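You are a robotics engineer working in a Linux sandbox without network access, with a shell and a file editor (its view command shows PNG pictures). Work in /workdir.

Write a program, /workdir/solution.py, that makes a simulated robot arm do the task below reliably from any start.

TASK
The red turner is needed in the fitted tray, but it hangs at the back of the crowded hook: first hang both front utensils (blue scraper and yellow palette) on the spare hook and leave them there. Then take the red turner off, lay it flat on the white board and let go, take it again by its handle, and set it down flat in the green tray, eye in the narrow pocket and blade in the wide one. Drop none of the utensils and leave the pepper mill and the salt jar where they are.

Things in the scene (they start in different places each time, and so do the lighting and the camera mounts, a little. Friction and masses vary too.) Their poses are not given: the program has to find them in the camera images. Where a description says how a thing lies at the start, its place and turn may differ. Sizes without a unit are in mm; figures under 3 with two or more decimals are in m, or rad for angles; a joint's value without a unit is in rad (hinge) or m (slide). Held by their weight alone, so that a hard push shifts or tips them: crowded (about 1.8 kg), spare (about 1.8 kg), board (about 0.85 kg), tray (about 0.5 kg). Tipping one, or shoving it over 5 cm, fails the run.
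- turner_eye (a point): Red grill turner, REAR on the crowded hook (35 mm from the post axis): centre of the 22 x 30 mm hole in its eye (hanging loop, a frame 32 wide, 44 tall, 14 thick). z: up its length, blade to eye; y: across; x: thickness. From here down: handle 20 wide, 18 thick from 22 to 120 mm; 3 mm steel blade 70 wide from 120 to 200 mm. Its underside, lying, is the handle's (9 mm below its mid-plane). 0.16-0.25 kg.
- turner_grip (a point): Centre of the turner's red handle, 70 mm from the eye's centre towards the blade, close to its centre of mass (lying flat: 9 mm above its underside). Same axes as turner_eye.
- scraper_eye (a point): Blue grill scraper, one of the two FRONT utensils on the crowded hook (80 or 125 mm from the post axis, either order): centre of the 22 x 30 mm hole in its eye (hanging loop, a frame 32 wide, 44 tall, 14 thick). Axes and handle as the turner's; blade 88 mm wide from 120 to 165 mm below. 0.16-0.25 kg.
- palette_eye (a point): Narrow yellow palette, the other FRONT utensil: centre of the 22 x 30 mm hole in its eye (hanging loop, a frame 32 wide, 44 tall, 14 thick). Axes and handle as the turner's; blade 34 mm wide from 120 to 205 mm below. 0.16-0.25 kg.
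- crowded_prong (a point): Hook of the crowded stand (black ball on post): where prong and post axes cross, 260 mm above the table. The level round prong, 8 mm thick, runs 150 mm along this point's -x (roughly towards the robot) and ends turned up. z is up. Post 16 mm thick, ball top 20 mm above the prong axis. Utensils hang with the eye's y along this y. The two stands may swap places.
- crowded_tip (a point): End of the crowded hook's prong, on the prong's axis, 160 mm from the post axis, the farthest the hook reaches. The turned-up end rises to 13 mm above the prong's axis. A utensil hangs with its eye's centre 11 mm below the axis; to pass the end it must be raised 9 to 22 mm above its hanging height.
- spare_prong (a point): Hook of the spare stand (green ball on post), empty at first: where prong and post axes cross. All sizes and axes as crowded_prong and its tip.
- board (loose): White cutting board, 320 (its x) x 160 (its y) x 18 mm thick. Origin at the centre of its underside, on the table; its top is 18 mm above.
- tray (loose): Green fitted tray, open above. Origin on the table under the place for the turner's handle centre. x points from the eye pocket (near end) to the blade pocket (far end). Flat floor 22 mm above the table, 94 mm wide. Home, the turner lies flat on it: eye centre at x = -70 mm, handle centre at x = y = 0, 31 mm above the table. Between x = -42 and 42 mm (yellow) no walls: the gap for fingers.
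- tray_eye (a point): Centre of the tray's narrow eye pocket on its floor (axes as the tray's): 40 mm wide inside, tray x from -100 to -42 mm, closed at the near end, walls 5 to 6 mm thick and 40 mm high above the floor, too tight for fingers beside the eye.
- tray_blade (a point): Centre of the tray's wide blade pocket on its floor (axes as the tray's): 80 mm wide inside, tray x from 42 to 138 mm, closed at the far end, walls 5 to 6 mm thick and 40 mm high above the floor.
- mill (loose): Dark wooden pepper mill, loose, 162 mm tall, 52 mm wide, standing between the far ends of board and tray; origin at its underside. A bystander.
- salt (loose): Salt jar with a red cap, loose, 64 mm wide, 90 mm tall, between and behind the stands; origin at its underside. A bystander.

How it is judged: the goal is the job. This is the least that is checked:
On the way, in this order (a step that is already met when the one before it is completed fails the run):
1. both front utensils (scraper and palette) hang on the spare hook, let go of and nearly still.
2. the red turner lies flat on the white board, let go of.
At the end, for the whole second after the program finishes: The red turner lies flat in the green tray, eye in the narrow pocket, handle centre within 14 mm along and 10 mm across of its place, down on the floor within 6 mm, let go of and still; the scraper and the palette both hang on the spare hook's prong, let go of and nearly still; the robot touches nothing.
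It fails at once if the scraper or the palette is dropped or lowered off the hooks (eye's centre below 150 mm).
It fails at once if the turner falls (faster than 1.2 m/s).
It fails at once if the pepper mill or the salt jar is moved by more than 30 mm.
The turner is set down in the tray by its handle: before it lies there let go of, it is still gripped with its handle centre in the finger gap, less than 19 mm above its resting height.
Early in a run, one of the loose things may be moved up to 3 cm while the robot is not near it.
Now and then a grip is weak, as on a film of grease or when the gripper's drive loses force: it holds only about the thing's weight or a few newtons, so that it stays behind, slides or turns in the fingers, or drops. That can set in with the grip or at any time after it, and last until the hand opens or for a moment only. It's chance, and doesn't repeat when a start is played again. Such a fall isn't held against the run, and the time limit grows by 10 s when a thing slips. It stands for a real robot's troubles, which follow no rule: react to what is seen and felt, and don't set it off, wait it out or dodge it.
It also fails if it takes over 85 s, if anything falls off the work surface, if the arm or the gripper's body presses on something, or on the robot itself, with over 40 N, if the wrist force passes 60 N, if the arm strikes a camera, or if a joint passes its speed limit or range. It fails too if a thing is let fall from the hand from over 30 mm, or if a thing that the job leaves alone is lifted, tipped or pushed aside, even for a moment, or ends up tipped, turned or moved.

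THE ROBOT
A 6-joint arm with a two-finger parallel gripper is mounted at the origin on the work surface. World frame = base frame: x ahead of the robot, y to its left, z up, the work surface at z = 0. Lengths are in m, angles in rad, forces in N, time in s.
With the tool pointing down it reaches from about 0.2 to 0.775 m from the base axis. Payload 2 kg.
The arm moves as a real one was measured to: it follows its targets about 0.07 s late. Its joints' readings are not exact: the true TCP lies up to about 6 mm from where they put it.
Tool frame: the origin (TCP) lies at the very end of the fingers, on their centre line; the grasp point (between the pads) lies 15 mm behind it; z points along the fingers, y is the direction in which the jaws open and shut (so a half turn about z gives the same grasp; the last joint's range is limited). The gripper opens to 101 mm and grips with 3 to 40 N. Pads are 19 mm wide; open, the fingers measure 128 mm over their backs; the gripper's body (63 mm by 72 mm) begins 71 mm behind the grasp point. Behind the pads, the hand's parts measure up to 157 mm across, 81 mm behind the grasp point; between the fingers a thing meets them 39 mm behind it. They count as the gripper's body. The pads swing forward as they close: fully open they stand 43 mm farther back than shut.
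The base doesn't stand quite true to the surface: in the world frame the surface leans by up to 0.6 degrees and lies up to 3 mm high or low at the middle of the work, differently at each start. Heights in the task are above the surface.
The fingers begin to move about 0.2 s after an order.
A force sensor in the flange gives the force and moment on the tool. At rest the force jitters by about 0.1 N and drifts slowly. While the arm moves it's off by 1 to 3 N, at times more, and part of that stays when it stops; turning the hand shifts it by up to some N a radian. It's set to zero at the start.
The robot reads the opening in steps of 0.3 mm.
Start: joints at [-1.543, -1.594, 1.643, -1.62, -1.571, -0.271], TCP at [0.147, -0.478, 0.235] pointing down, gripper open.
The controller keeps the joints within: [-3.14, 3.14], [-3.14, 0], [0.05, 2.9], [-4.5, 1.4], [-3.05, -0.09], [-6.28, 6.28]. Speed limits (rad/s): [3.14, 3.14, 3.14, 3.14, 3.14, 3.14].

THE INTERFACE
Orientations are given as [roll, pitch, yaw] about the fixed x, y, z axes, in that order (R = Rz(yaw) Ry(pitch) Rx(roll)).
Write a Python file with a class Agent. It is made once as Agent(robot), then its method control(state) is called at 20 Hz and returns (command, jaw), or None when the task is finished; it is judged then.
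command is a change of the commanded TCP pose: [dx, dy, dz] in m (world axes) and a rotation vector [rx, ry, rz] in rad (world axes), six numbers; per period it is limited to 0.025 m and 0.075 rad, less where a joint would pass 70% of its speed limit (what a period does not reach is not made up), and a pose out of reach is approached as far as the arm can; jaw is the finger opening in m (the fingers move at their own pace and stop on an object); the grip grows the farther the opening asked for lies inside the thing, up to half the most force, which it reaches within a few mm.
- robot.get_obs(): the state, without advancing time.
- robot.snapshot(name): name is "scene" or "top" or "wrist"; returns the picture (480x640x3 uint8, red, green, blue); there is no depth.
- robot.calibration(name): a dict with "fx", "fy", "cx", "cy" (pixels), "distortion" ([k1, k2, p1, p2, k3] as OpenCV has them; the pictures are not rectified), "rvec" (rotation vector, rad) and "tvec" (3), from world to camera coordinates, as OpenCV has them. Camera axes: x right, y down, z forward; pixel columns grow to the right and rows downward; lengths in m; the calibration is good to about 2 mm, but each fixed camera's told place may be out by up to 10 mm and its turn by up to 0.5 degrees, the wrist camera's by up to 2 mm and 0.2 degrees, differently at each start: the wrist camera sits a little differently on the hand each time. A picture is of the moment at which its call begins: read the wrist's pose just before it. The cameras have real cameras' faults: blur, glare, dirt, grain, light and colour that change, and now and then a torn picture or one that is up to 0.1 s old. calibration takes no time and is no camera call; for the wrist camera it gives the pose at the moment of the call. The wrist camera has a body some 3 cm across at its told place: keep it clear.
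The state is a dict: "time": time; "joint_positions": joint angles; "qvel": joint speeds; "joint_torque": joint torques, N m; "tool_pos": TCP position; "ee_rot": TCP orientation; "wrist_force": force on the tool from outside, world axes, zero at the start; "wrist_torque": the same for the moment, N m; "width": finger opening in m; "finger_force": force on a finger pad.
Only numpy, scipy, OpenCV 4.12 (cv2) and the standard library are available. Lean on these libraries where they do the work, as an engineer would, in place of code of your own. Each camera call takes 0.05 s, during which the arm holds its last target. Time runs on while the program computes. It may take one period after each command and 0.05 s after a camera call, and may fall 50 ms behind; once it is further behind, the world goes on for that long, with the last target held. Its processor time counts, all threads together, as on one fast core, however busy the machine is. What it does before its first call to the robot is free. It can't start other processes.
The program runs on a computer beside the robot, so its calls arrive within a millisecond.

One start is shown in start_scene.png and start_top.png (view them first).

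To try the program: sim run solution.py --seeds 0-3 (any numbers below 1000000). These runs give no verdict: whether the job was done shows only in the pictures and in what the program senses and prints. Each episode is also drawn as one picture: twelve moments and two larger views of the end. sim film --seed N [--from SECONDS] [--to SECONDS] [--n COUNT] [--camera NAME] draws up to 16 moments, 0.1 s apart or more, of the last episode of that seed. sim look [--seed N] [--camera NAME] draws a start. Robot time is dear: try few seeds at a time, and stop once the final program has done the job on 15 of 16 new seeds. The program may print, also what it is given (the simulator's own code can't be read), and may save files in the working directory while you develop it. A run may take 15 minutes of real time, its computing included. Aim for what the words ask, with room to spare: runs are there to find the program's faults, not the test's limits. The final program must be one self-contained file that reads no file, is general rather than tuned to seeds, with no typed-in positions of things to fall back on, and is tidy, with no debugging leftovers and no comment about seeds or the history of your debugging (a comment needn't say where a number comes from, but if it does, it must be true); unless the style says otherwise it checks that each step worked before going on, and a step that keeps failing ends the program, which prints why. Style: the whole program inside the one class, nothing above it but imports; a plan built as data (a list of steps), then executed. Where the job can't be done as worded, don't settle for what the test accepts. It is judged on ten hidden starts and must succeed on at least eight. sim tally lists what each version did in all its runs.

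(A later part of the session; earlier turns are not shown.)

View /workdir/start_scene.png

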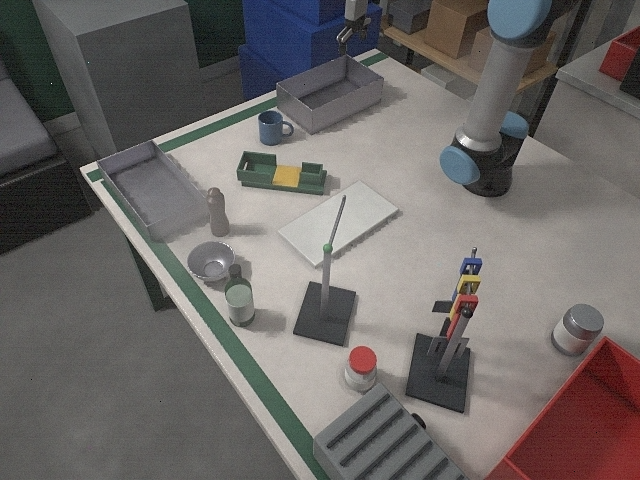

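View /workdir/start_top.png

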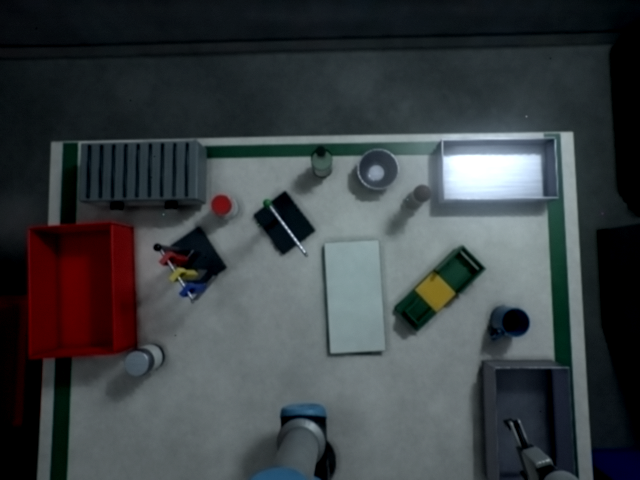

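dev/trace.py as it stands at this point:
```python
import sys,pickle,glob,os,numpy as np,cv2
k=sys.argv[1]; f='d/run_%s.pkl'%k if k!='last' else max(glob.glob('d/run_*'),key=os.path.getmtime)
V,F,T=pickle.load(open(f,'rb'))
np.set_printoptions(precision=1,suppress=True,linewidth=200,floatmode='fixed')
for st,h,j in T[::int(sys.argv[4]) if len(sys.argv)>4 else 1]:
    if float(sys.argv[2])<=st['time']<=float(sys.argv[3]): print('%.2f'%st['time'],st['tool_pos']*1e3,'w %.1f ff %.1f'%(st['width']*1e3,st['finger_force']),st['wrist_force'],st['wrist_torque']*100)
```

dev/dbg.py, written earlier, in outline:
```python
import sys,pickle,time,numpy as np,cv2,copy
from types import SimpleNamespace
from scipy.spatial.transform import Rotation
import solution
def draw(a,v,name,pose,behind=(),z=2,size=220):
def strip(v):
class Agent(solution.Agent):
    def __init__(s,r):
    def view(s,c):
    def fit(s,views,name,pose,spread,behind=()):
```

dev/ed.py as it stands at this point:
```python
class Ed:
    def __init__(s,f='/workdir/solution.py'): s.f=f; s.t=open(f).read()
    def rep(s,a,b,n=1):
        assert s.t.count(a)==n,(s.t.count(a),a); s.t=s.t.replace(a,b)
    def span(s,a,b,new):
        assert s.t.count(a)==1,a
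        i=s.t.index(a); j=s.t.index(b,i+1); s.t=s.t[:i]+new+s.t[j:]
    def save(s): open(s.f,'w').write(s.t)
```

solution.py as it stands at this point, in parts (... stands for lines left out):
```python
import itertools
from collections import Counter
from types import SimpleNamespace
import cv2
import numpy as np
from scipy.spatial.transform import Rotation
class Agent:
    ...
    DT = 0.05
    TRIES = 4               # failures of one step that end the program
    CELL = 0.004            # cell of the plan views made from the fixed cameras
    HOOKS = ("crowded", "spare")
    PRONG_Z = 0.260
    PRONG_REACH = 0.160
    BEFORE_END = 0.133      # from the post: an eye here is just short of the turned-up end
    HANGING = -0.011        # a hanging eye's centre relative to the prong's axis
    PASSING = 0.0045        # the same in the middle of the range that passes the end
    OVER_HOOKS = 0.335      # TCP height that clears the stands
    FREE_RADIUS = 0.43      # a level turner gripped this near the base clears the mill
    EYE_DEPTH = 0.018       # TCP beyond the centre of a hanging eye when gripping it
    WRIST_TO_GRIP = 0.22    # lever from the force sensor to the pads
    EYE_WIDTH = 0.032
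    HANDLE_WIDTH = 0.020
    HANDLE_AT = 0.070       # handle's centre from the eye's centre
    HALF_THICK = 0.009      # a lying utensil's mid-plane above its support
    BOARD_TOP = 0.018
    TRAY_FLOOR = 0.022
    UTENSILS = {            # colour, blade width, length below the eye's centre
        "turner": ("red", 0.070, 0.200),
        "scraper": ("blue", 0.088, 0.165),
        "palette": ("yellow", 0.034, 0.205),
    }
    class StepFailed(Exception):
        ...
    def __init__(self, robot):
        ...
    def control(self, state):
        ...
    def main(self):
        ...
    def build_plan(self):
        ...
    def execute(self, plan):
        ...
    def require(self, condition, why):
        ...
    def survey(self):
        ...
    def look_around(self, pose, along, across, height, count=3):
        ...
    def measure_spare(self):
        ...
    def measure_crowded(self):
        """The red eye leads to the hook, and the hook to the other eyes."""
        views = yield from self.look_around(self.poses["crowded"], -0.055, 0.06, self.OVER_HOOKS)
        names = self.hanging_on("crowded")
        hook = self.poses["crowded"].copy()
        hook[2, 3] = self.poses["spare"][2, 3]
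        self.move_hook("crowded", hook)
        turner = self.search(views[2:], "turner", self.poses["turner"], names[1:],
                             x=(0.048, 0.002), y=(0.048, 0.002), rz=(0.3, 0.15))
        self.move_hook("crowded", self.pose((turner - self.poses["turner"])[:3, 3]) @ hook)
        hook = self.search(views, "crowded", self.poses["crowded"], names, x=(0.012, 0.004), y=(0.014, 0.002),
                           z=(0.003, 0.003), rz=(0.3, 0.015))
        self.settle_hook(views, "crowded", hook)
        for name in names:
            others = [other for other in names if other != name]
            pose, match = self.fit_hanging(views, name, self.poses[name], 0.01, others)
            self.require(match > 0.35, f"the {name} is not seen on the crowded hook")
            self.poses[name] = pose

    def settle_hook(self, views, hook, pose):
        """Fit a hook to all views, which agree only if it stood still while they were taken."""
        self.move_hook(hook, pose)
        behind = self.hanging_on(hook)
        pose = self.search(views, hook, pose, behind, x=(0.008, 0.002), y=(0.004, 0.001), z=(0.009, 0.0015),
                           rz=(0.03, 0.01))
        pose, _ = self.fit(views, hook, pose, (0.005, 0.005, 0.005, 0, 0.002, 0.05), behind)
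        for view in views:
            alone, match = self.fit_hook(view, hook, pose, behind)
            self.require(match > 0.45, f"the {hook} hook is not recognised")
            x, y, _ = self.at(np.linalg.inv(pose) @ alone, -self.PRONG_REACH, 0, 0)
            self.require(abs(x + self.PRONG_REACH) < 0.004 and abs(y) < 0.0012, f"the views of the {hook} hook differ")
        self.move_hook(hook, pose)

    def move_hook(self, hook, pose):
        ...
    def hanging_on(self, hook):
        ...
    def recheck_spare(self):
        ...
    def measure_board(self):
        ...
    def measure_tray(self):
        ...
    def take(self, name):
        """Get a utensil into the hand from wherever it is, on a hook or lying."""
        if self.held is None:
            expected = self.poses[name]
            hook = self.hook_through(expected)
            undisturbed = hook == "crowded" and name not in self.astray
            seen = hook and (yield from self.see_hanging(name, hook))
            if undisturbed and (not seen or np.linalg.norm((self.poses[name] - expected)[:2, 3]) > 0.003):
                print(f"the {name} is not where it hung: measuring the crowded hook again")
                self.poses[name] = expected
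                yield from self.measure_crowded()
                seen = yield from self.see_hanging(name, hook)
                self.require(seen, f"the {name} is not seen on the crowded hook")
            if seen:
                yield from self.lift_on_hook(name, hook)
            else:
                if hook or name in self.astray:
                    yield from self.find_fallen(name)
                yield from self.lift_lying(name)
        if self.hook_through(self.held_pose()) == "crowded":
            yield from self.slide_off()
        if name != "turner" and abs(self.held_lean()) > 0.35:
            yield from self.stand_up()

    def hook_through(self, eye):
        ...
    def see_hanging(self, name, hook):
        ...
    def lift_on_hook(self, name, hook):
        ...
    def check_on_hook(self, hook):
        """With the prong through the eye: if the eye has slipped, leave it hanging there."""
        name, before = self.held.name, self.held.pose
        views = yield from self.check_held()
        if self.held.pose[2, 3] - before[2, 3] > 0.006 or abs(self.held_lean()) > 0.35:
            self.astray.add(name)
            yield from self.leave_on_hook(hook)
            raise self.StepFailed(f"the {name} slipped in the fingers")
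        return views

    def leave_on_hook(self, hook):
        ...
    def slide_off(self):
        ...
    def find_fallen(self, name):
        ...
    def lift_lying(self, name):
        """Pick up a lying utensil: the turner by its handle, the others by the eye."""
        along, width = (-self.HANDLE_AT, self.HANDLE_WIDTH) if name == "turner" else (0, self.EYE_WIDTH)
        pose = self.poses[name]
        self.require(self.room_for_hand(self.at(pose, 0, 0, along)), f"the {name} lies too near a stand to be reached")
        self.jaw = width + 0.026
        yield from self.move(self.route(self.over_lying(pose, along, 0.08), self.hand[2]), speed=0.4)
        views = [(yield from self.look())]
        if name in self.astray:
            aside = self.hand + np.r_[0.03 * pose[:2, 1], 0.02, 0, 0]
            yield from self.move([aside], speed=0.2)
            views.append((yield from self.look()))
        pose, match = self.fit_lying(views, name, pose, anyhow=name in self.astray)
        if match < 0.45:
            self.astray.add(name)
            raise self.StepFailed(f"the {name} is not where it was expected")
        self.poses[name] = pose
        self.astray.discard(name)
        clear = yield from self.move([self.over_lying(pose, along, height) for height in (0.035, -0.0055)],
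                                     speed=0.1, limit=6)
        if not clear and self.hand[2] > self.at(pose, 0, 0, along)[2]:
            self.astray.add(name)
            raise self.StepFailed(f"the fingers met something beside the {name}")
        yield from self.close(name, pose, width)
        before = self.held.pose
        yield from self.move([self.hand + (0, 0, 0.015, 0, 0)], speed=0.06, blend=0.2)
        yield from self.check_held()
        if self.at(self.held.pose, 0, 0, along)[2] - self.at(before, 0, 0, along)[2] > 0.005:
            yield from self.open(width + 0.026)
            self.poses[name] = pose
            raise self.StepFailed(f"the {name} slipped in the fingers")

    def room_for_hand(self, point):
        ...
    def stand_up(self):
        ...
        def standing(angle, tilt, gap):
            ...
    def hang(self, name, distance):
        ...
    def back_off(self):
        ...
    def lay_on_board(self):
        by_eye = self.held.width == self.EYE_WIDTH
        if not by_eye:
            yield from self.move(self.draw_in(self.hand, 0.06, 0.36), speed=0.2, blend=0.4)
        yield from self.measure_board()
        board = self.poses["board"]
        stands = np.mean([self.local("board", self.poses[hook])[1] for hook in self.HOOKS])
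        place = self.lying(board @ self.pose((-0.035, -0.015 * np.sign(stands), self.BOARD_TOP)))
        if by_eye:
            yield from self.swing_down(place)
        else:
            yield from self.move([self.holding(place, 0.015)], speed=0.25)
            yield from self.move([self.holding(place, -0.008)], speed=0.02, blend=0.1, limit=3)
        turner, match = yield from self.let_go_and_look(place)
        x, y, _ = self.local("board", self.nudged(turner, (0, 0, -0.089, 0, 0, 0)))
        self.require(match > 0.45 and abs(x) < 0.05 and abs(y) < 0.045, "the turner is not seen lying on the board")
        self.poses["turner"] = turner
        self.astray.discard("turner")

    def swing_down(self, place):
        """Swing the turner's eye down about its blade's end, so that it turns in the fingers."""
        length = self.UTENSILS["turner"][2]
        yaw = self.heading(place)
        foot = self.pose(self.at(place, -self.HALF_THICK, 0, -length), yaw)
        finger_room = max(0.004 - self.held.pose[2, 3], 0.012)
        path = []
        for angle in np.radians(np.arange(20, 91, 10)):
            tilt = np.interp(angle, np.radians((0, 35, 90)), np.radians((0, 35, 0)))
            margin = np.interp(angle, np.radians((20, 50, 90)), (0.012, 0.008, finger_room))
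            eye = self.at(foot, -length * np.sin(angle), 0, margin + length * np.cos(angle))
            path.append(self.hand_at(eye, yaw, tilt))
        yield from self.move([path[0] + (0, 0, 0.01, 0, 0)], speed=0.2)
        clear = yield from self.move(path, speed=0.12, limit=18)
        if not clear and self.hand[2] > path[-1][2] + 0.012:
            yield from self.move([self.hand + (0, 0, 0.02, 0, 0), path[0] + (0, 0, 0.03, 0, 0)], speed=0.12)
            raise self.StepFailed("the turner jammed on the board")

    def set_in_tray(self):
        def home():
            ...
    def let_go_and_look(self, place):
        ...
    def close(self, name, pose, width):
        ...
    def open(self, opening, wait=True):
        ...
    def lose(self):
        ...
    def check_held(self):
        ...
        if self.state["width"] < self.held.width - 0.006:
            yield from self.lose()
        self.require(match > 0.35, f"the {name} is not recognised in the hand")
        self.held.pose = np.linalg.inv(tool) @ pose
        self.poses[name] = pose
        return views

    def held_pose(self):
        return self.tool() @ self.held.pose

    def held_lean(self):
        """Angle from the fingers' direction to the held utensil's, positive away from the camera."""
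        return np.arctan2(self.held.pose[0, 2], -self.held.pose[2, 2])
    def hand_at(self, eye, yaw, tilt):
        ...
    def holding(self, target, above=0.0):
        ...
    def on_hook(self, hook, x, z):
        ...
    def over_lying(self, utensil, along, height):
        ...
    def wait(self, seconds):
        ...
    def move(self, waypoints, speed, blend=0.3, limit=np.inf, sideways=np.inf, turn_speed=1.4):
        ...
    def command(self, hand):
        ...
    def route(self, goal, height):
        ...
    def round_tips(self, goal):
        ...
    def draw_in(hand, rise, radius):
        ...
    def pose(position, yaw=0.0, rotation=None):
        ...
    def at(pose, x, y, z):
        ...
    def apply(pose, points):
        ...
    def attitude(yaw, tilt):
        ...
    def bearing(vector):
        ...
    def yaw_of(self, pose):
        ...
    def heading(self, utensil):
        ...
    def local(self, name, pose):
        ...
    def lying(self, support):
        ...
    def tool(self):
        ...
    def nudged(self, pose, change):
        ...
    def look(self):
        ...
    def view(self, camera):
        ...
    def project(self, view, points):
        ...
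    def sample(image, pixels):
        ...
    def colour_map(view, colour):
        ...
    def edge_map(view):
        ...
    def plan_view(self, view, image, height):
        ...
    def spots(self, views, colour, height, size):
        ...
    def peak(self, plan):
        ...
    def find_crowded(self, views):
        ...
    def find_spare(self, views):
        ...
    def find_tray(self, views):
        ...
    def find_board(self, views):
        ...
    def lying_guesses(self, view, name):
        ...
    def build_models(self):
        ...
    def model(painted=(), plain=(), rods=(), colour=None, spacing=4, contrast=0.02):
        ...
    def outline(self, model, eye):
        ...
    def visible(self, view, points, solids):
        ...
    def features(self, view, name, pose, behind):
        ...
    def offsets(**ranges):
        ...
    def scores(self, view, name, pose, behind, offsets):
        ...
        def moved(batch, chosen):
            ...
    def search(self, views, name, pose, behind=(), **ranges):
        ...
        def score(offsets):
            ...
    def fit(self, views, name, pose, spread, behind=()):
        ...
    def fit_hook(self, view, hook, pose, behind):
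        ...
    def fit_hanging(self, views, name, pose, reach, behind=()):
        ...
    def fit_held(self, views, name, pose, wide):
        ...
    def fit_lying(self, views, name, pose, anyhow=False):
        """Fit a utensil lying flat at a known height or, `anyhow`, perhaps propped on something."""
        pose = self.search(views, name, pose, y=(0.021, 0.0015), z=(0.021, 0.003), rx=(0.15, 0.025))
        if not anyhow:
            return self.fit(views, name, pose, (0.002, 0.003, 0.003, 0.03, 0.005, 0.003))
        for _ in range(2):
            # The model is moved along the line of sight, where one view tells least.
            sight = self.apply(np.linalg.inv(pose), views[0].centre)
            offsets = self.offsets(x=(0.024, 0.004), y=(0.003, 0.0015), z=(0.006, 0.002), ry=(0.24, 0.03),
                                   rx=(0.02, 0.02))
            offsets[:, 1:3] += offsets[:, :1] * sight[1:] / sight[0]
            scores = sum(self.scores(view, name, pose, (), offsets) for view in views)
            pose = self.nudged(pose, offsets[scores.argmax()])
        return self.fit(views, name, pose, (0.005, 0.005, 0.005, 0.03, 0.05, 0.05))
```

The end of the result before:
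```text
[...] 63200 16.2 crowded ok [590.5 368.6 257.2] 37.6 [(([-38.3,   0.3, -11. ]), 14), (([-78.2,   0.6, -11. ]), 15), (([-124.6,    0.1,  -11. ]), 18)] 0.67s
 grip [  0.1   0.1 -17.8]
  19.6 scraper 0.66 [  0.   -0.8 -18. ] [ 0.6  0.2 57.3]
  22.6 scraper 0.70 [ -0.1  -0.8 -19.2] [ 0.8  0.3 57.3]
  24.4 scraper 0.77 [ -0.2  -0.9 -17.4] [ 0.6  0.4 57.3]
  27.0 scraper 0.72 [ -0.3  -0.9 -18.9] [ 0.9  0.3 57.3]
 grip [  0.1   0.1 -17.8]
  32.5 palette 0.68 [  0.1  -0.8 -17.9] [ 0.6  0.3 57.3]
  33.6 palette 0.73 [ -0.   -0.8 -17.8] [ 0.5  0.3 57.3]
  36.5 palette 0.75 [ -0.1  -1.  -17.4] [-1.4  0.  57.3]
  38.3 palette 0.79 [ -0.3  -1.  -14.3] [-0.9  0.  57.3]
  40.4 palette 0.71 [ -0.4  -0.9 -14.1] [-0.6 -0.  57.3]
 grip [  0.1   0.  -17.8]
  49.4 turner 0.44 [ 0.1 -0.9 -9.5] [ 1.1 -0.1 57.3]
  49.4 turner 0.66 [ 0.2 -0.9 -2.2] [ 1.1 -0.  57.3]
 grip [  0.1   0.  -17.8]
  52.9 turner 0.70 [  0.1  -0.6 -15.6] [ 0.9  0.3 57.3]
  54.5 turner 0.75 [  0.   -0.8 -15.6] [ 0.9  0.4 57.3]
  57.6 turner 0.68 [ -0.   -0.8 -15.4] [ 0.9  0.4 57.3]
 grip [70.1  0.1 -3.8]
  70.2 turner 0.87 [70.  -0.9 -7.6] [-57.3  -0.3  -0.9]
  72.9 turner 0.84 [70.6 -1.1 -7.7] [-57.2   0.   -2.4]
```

```bash
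cd /workdir; python3 dev/trace.py 63967 59.7 61 2; python3 dev/trace.py 63967 64.8 66 2; python3 dev/trace.py 63200 47.8 50 2;  python3 dev/trace.py 63200 24.4 27 3; python3 - <<'E'
import sys; sys.path.insert(0,'/workdir/dev')
from dbg import *
for k in ('63967','63200'):
    V,F,T=pickle.load(open(f'd/run_{k}.pkl','rb')); a=solution.Agent(None)
    for x in F:
        vs=[V[i] for i in x['ids']]
        if x['name']=='board': p,m=a.fit(vs,'board',x['pose'],(.01,.01,.006,0,0,.05)); print('board',p[:3,3],m)
        if x['name']=='turner' and x['pose'][2,2]<.5 and x['held'] is None:
            p=x['pose']
            for i in range(3): p,m=a.fit(vs,'turner',p,(.005,.003,.003,.03,.005,.003))
            print(x['t'],x['pose'][:3,3],p[:3,3],m)
E
```

```text
59.74 [ 448.9 -180.5   52.7] w 45.9 ff 0.0 [  7.0 -12.4   0.5] [-43.3 -19.5   8.9]
59.84 [ 448.9 -180.5   42.7] w 45.9 ff 0.0 [  6.3 -12.6   0.9] [-45.2 -21.6   9.1]
59.94 [ 448.8 -180.5   32.7] w 45.9 ff 0.0 [  6.6 -12.8   0.3] [-43.6 -22.8  11.7]
60.04 [ 448.8 -180.5   23.6] w 45.9 ff 0.0 [  6.6 -12.2  -0.6] [-42.1 -20.5   9.8]
60.14 [ 448.7 -180.5   18.4] w 45.9 ff 0.0 [  6.9 -12.5  -0.4] [-42.6 -23.4   9.8]
60.24 [ 448.8 -180.5   17.1] w 45.9 ff 0.0 [  6.2 -12.1   0.4] [-42.2 -21.1   8.1]
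60.34 [ 448.8 -180.5   17.1] w 45.9 ff 0.0 [  6.2 -12.1   0.6] [-42.0 -20.1   8.3]
60.44 [ 448.8 -180.5   17.1] w 40.8 ff 0.0 [  6.0 -12.2   0.3] [-42.4 -18.9   8.0]
60.54 [ 448.8 -180.5   17.1] w 28.4 ff 0.0 [  5.9 -12.1   0.4] [-43.0 -21.3   8.9]
60.64 [ 449.0 -180.7   17.3] w 19.1 ff 18.5 [  5.8 -12.6   3.5] [-33.8  -9.8   8.6]
60.74 [ 449.0 -180.6   17.4] w 19.1 ff 18.1 [  6.5 -13.0   0.3] [-55.1 -35.1   7.3]
60.84 [ 448.6 -180.4   18.7] w 19.1 ff 17.7 [  6.6 -12.8  -2.4] [-44.6 -17.9   8.8]
60.94 [ 448.6 -180.4   23.8] w 19.1 ff 17.7 [  7.6 -13.0  -1.5] [-46.9 -21.6   9.5]
64.84 [ 522.0 -411.4   35.2] w 19.1 ff 17.7 [ -0.2 -17.3  -1.9] [-63.8  -2.6  15.2]
64.94 [ 522.0 -411.4   30.2] w 19.1 ff 17.7 [  0.4 -16.9  -1.7] [-62.6  -4.7  15.9]
65.04 [ 521.9 -411.3   26.1] w 19.1 ff 17.7 [  0.4 -18.1  -2.3] [-67.0  -3.4  17.7]
65.14 [ 521.9 -411.3   24.8] w 19.1 ff 17.7 [  0.4 -17.7  -1.8] [-64.0  -3.7  15.3]
65.24 [ 522.0 -411.4   23.9] w 19.1 ff 17.7 [  0.1 -17.8  -2.1] [-65.7  -2.5  16.1]
65.34 [ 522.0 -411.4   22.5] w 19.1 ff 17.7 [  0.4 -17.4  -1.3] [-63.0  -3.6  15.9]
65.44 [ 522.0 -411.3   20.9] w 19.1 ff 17.7 [  0.3 -17.5  -1.8] [-63.2  -2.9  16.2]
65.54 [ 522.0 -411.4   19.5] w 19.1 ff 18.5 [ -0.7 -16.6   4.7] [-30.4  33.3  17.7]
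65.64 [ 522.0 -411.4   19.4] w 19.1 ff 17.9 [  0.4 -17.4  -1.2] [-64.3  -3.9  15.9]
65.74 [ 521.9 -411.3   19.4] w 19.1 ff 17.9 [  0.4 -17.5  -1.4] [-65.7  -3.7  15.9]
65.84 [ 521.9 -411.4   19.4] w 24.2 ff 0.0 [  0.3 -17.5   0.4] [-63.7  -2.6  15.8]
65.94 [ 522.0 -411.4   19.6] w 37.0 ff 0.0 [  0.4 -17.6   0.2] [-64.1  -3.7  17.3]
47.88 [560.9 345.8 245.1] w 58.1 ff 0.0 [-5.0  0.2  0.6] [-1.9  4.8 -4.6]
47.98 [560.8 345.7 234.4] w 58.1 ff 0.0 [-4.8 -0.3 -0.2] [-1.5  4.0 -4.6]
48.08 [560.8 345.7 228.7] w 58.1 ff 0.0 [-4.6 -1.1  0.2] [-2.7  4.7 -3.5]
48.17 [560.9 345.7 227.7] w 58.1 ff 0.0 [-4.7 -0.7  0.6] [-2.8  3.7 -3.7]
48.27 [560.9 345.7 227.8] w 58.1 ff 0.0 [-4.8 -0.9  0.9] [-2.1  4.8 -3.8]
48.38 [560.9 345.8 227.8] w 53.0 ff 0.0 [-4.7 -0.8  0.7] [-2.8  3.8 -4.2]
48.48 [560.9 345.8 227.8] w 40.2 ff 0.0 [-4.7 -0.7  0.7] [-3.7  4.6 -4.1]
48.58 [561.0 345.8 228.1] w 31.6 ff 20.9 [-4.6 -1.3  2.0] [-23.2 -10.8  -5.2]
48.67 [561.0 345.8 228.1] w 31.6 ff 20.9 [-5.0 -0.7  1.7] [-0.6 -0.0 -3.8]
48.77 [560.8 345.8 228.9] w 31.9 ff 6.2 [-4.6 -0.5 -1.1] [-9.4 -1.9 -3.4]
48.88 [560.8 345.8 232.4] w 31.9 ff 4.9 [-5.6 -0.5 -0.3] [-0.7  5.3 -4.0]
48.98 [560.9 345.8 236.6] w 31.9 ff 4.3 [-6.0 -0.5 -0.7] [-2.4  2.0 -4.5]
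49.08 [560.9 345.8 240.6] w 31.9 ff 4.6 [-6.6 -0.3  0.2] [-4.1  1.7 -4.3]
49.17 [561.0 345.9 243.1] w 31.9 ff 4.6 [-6.7 -0.3 -0.4] [-4.2  1.1 -3.4]
49.27 [560.9 345.9 243.6] w 31.9 ff 4.6 [-6.6  0.5 -0.5] [-0.9 -6.6 -5.2]
49.38 [561.0 345.9 243.6] w 31.9 ff 4.7 [-6.1  0.5 -0.5] [  1.9 -10.6  -3.2]
49.62 [561.0 345.9 243.5] w 31.9 ff 4.7 [-6.2  0.4 -0.5] [  1.3 -12.8  -4.0]
49.73 [560.9 345.9 243.6] w 31.9 ff 4.7 [-6.2  0.5 -0.7] [  2.3 -11.8  -4.6]
49.83 [561.0 345.9 243.5] w 31.9 ff 4.7 [-6.1  0.3 -0.5] [  1.9 -11.7  -4.7]
49.92 [560.9 345.9 243.5] w 37.0 ff 0.0 [-6.8  0.2 -0.1] [-0.6  5.1 -4.1]
24.63 [507.4 -17.3 247.9] w 31.6 ff 20.5 [-8.0  0.6 -2.0] [-4.6 10.9 -2.8]
24.78 [509.0 -16.1 247.2] w 31.6 ff 20.5 [-8.4  0.8 -2.3] [-6.8 19.6 -5.5]
24.93 [514.9 -12.8 247.2] w 31.6 ff 20.5 [-7.2  0.6 -2.6] [-3.6  7.2 -2.3]
25.08 [521.4  -9.0 247.1] w 31.6 ff 20.5 [-7.1  0.9 -1.9] [-1.8 10.8 -3.3]
25.23 [527.9  -5.3 247.1] w 31.6 ff 20.5 [-8.1  0.6 -1.7] [-2.9  9.5 -3.5]
25.38 [534.4  -1.6 247.1] w 31.6 ff 20.5 [-8.4  0.5 -2.7] [-2.1  7.6 -3.4]
25.53 [540.9   2.2 247.0] w 31.6 ff 20.5 [-7.5  0.1 -3.0] [-3.3  8.8 -2.1]
25.68 [547.4   5.9 247.0] w 31.6 ff 20.5 [-7.1  0.6 -2.6] [-2.3  9.2 -2.0]
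25.83 [552.8   9.0 247.0] w 31.6 ff 20.5 [-7.3  1.1 -1.8] [ 2.6  0.3 -3.1]
25.98 [554.0   9.7 246.9] w 31.6 ff 20.5 [-8.1  0.4 -2.3] [-6.7 16.7 -4.8]
26.13 [559.9  13.0 247.0] w 31.6 ff 20.5 [-9.5 -0.2 -2.8] [-7.6 19.5 -4.5]
26.28 [572.3  20.2 247.0] w 31.6 ff 20.5 [-7.5 -0.3 -2.5] [-2.7 10.2 -2.3]
26.43 [585.3  27.7 246.8] w 31.6 ff 20.5 [-8.0 -0.6 -2.8] [-3.4  9.4 -0.5]
26.58 [598.3  35.1 246.8] w 31.6 ff 20.5 [-7.7  0.7 -2.6] [-2.7  7.9 -2.2]
26.73 [608.2  40.8 246.6] w 31.6 ff 20.5 [-7.6  0.2 -1.9] [ 4.4 -4.1 -1.2]
26.88 [610.1  41.9 246.6] w 31.6 ff 20.5 [-7.8 -0.0 -2.1] [-2.8 10.1 -2.7]
board [ 0.48373962 -0.16180993 -0.00498061] 1.0
54.1167 [ 0.37898655 -0.18435959  0.02399374] [ 0.37895567 -0.18428805  0.02238257] 0.8482758620689655
58.8917 [ 0.37894864 -0.1842499   0.02160472] [ 0.37897468 -0.18419447  0.02115453] 0.7979094076655052
66.8417 [ 0.47531146 -0.35801915  0.02796642] [ 0.47533318 -0.35804406  0.0271881 ] 0.8615916955017301
board [ 0.560725   -0.13525295  0.00352123] 1.0
62.575 [ 0.46170951 -0.16840733  0.01902751] [ 0.46175386 -0.16846828  0.0188185 ] 0.8263888888888888
67.75 [ 0.46167042 -0.16839119  0.01866763] [ 0.46169977 -0.16846245  0.01866764] 0.730909090909091
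76.05 [ 0.55180452 -0.31776141  0.02644764] [ 0.55179818 -0.31773799  0.02614822] 0.7612456747404844
```

```bash
cd /workdir; python3 - <<'E'
import sys; sys.path.insert(0,'dev')
from ed import Ed
e=Ed()
e.span('''        for name in names:
            others =''','    def settle_hook','\n')
e.rep('"""The red eye leads to the hook, and the hook to the other eyes."""','"""The red eye, next to the post, leads to the hook."""')
e.rep('''            if undisturbed and (not seen or np.linalg.norm((self.poses[name] - expected)[:2, 3]) > 0.003):
''','''            x, y, _ = (np.linalg.inv(expected) @ self.poses[name])[:3, 3]
            if undisturbed and (not seen or abs(x) > 0.008 or abs(y) > 0.003):
''')
e.rep('''        if self.held.pose[2, 3] - before[2, 3] > 0.006 or abs(self.held_lean()) > 0.35:
''','''        slipped = self.held.pose[2, 3] - before[2, 3] > 0.006 or abs(self.held_lean()) > 0.35
        if slipped or (hook == "crowded" and self.grip_is_weak()):
''')
e.rep('''            raise self.StepFailed(f"the {name} slipped in the fingers")
        return views''','''            raise self.StepFailed(f"the {name} is slipping in the fingers")
        return views''')
e.rep('''        if self.at(self.held.pose, 0, 0, along)[2] - self.at(before, 0, 0, along)[2] > 0.005:
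            yield from self.open(width + 0.026)
            self.poses[name] = pose
            raise self.StepFailed(f"the {name} slipped in the fingers")
''','''        slip = self.at(self.held.pose, 0, 0, along)[2] - self.at(before, 0, 0, along)[2]
        if slip > 0.004 or self.grip_is_weak():
            yield from self.move([self.hand - (0, 0, 0.014, 0, 0)], speed=0.04, blend=0.15, limit=5)
            yield from self.open(width + 0.026)
            self.poses[name] = pose
            raise self.StepFailed(f"the {name} is slipping in the fingers")
''')
e.rep('''    def held_pose(self):''','''    def grip_is_weak(self):
        return self.state["finger_force"] < 9

    def held_pose(self):''')
e.rep('''        if not clear and self.hand[2] > path[-1][2] + 0.012:
            yield from self.move([self.hand + (0, 0, 0.02, 0, 0), path[0] + (0, 0, 0.03, 0, 0)], speed=0.12)
            raise self.StepFailed("the turner jammed on the board")
''','''        if clear:
            yield from self.move([self.hand - (0, 0, 0.016, 0, 0)], speed=0.02, blend=0.1, limit=5)
        elif self.hand[2] > path[-1][2] + 0.012:
            yield from self.move([self.hand + (0, 0, 0.02, 0, 0), path[0] + (0, 0, 0.03, 0, 0)], speed=0.12)
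            raise self.StepFailed("the turner jammed on the board")
''')
e.rep('finger_room = max(0.004 - self.held','finger_room = max(0.003 - self.held')
e.rep('self.holding(place, -0.008)','self.holding(place, -0.014)')
e.rep('(0.035, -0.0055)','(0.035, -0.0045)')
e.span('''        pose = self.search(views, name, pose, y=(0.021''','        return self.fit(views, name, pose, (0.005, 0.005, 0.005, 0.03, 0.05','''        pose = self.search(views, name, pose, y=(0.021, 0.0015), z=(0.021, 0.003), rx=(0.15, 0.025))
        height, slope = (0.024, 0.24) if anyhow else (0.008, 0)
        for _ in range(2):
            # Changes of height are tried along the line of sight, where one view tells least.
            sight = self.apply(np.linalg.inv(pose), views[0].centre)
            offsets = self.offsets(x=(height, height / 6), y=(0.002, 0.001), z=(0.004, 0.002), rx=(0.015, 0.015),
                                   ry=(slope, 0.03))
            offsets[:, 1:3] += offsets[:, :1] * sight[1:] / sight[0]
            scores = sum(self.scores(view, name, pose, (), offsets) for view in views)
            pose = self.nudged(pose, offsets[scores.argmax()])
''')
e.rep('(0.005, 0.005, 0.005, 0.03, 0.05, 0.05))','(0.004, 0.004, 0.004, 0.03, *[0.05 if anyhow else 0.005] * 2))')
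e.rep('"""Fit a utensil lying flat at a known height or,','"""Fit a utensil lying flat at about the given height or,')
e.save()
E
cat > dev/summ.py <<'E'
import sys; sys.path.insert(0,'/workdir/dev')
from dbg import *
for k in sys.argv[1:]:
    V,F,T=pickle.load(open(f'd/run_{k}.pkl','rb')); o=[]
    for x in F:
        s='%s%d'%(x['name'][:2],x['m']*100)
        if x['held'] is not None and x['name'] in solution.Agent.UTENSILS:
            H=np.linalg.inv(x['tool'])@x['pose']; s+='[%.0f]'%(H[2,3]*1e3)
        if len(x['ids'])>1 or (x['name']=='turner' and x['held'] is None): s+='(z%.0f)'%(x['pose'][2,3]*1e3)
        o.append(s)
    print(k,' '.join(o))
E
cat > dev/go.sh <<'E'
sim run ${2:-dev/dbg.py} --seeds $1 > d/log.txt; grep -v -e ' done$' -e 'printed:' -e '^[0-9]* run' d/log.txt | sed 's/(forces smoothed.*limit)//'; grep -c 'set_in_tray done' d/log.txt; python3 dev/summ.py $(grep ' key ' d/log.txt | awk '{print $2}')
E
bash dev/go.sh 2-5
```

```text
seed 2: ran (57.0 s, 0.55 s of it while the program computed)
  peaks : {'wrist_N': 4.0, 'joint_speed': 0.56}
    key 64150
     11.7 s  take scraper failed: the scraper is slipping in the fingers
     37.2 s  hang palette 0.108 failed: the palette is not seen on the spare hook
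     41.6 s  take palette failed: the palette is nowhere to be seen
     46.2 s  take palette failed: the palette is nowhere to be seen
     50.9 s  take palette failed: the palette is nowhere to be seen
     55.5 s  take palette failed: the palette is nowhere to be seen
    giving up after 4 tries: the palette is nowhere to be seen
seed 3: ran (66.28 s, 0.82 s of it while the program computed)
  peaks : {'wrist_N': 30.12, 'joint_speed': 0.6}
    key 61214
      4.6 s  measure_spare failed: the views of the spare hook differ
    the palette is not where it hung: measuring the crowded hook again
seed 4: ran (66.92 s, 0.67 s of it while the program computed)
  peaks : {'wrist_N': 19.59, 'joint_speed': 0.55}
    key 63698
      4.9 s  measure_spare failed: the spare hook is not recognised
     46.3 s  lay_on_board failed: the turner jammed on the board
seed 5: ran (60.93 s, 0.62 s of it while the program computed)
  peaks : {'wrist_N': 23.27, 'joint_speed': 0.62}
    key 62494
seed 2 drawn, picture: /workdir/pics/film_27_2.png
seed 3 drawn, picture: /workdir/pics/film_27_3.png
seed 4 drawn, picture: /workdir/pics/film_27_4.png
seed 5 drawn, picture: /workdir/pics/film_27_5.png
3
64150 sp74(z259) sp83 sp82 sp61 cr65(z258) cr77 cr72 cr68 sc75 sc61[-17] sc63[-4] sc65 sc62[-18] sc66[-17] sc70[-18] sp79 sc72[-17] sc67[-17] sp47 sc61 pa56 pa70[-16] pa74[-15] pa75[-15] sp82 pa76[-15] pa70[-15] sp67 pa35 pa33 pa0 pa0 pa34 pa0 pa0 pa37 pa0 pa0 pa33 pa0 pa0
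61214 sp63(z255) sp46 sp80(z255) sp85 sp82 sp76 cr69(z255) cr76 cr72 cr70 pa54 cr68(z254) cr73 cr72 cr71 pa71 pa74[-13] pa79[-13] sp93 pa77[-14] pa61[-14] pa62[-11] sp83 pa47 sc74 sc74[-18] sc71[-17] sc74[-17] sp82 sc74[-17] sc71[-17] sp70 sc71 tu72(z243) tu68[-18] tu71[-18] tu76[-18] bo66 tu86(z19) tr63(z-7) tu83(z18) tu80[-7] tu88[-6] tr60 tu81(z24)
63698 sp56(z257) sp1 sp83(z258) sp88 sp92 sp87 cr68(z257) cr69 cr75 cr79 sc59 sc70[-22] sc66[-23] sp84 sc71[-21] sc72[-22] sp42 sc77 pa74 pa74[-19] pa79[-19] pa80[-19] sp80 pa86[-19] pa79[-19] sp64 pa73 tu72(z246) tu74[-18] tu79[-18] tu80[-19] bo94 tu49[-16] tu85[-12] bo66 tu88(z23) tr64(z-1) tu87(z23) tu83[-6] tu78[-6] tr63 tu83(z28)
62494 sp78(z256) sp83 sp87 sp76 cr65(z257) cr68 cr69 cr66 pa67 pa75[-17] pa70[-16] sp91 pa79[-17] pa66[-16] sp75 pa67 sc70 sc71[-18] sc75[-17] sc74[-18] sp89 sc77[-17] sc76[-17] sp68 sc74 tu66(z247) tu68[-17] tu74[-17] tu77[-16] bo100 tu80(z19) tr64(z-8) tu79(z17) tu79[-5] tu71[-6] tr60 tu79(z23)
```

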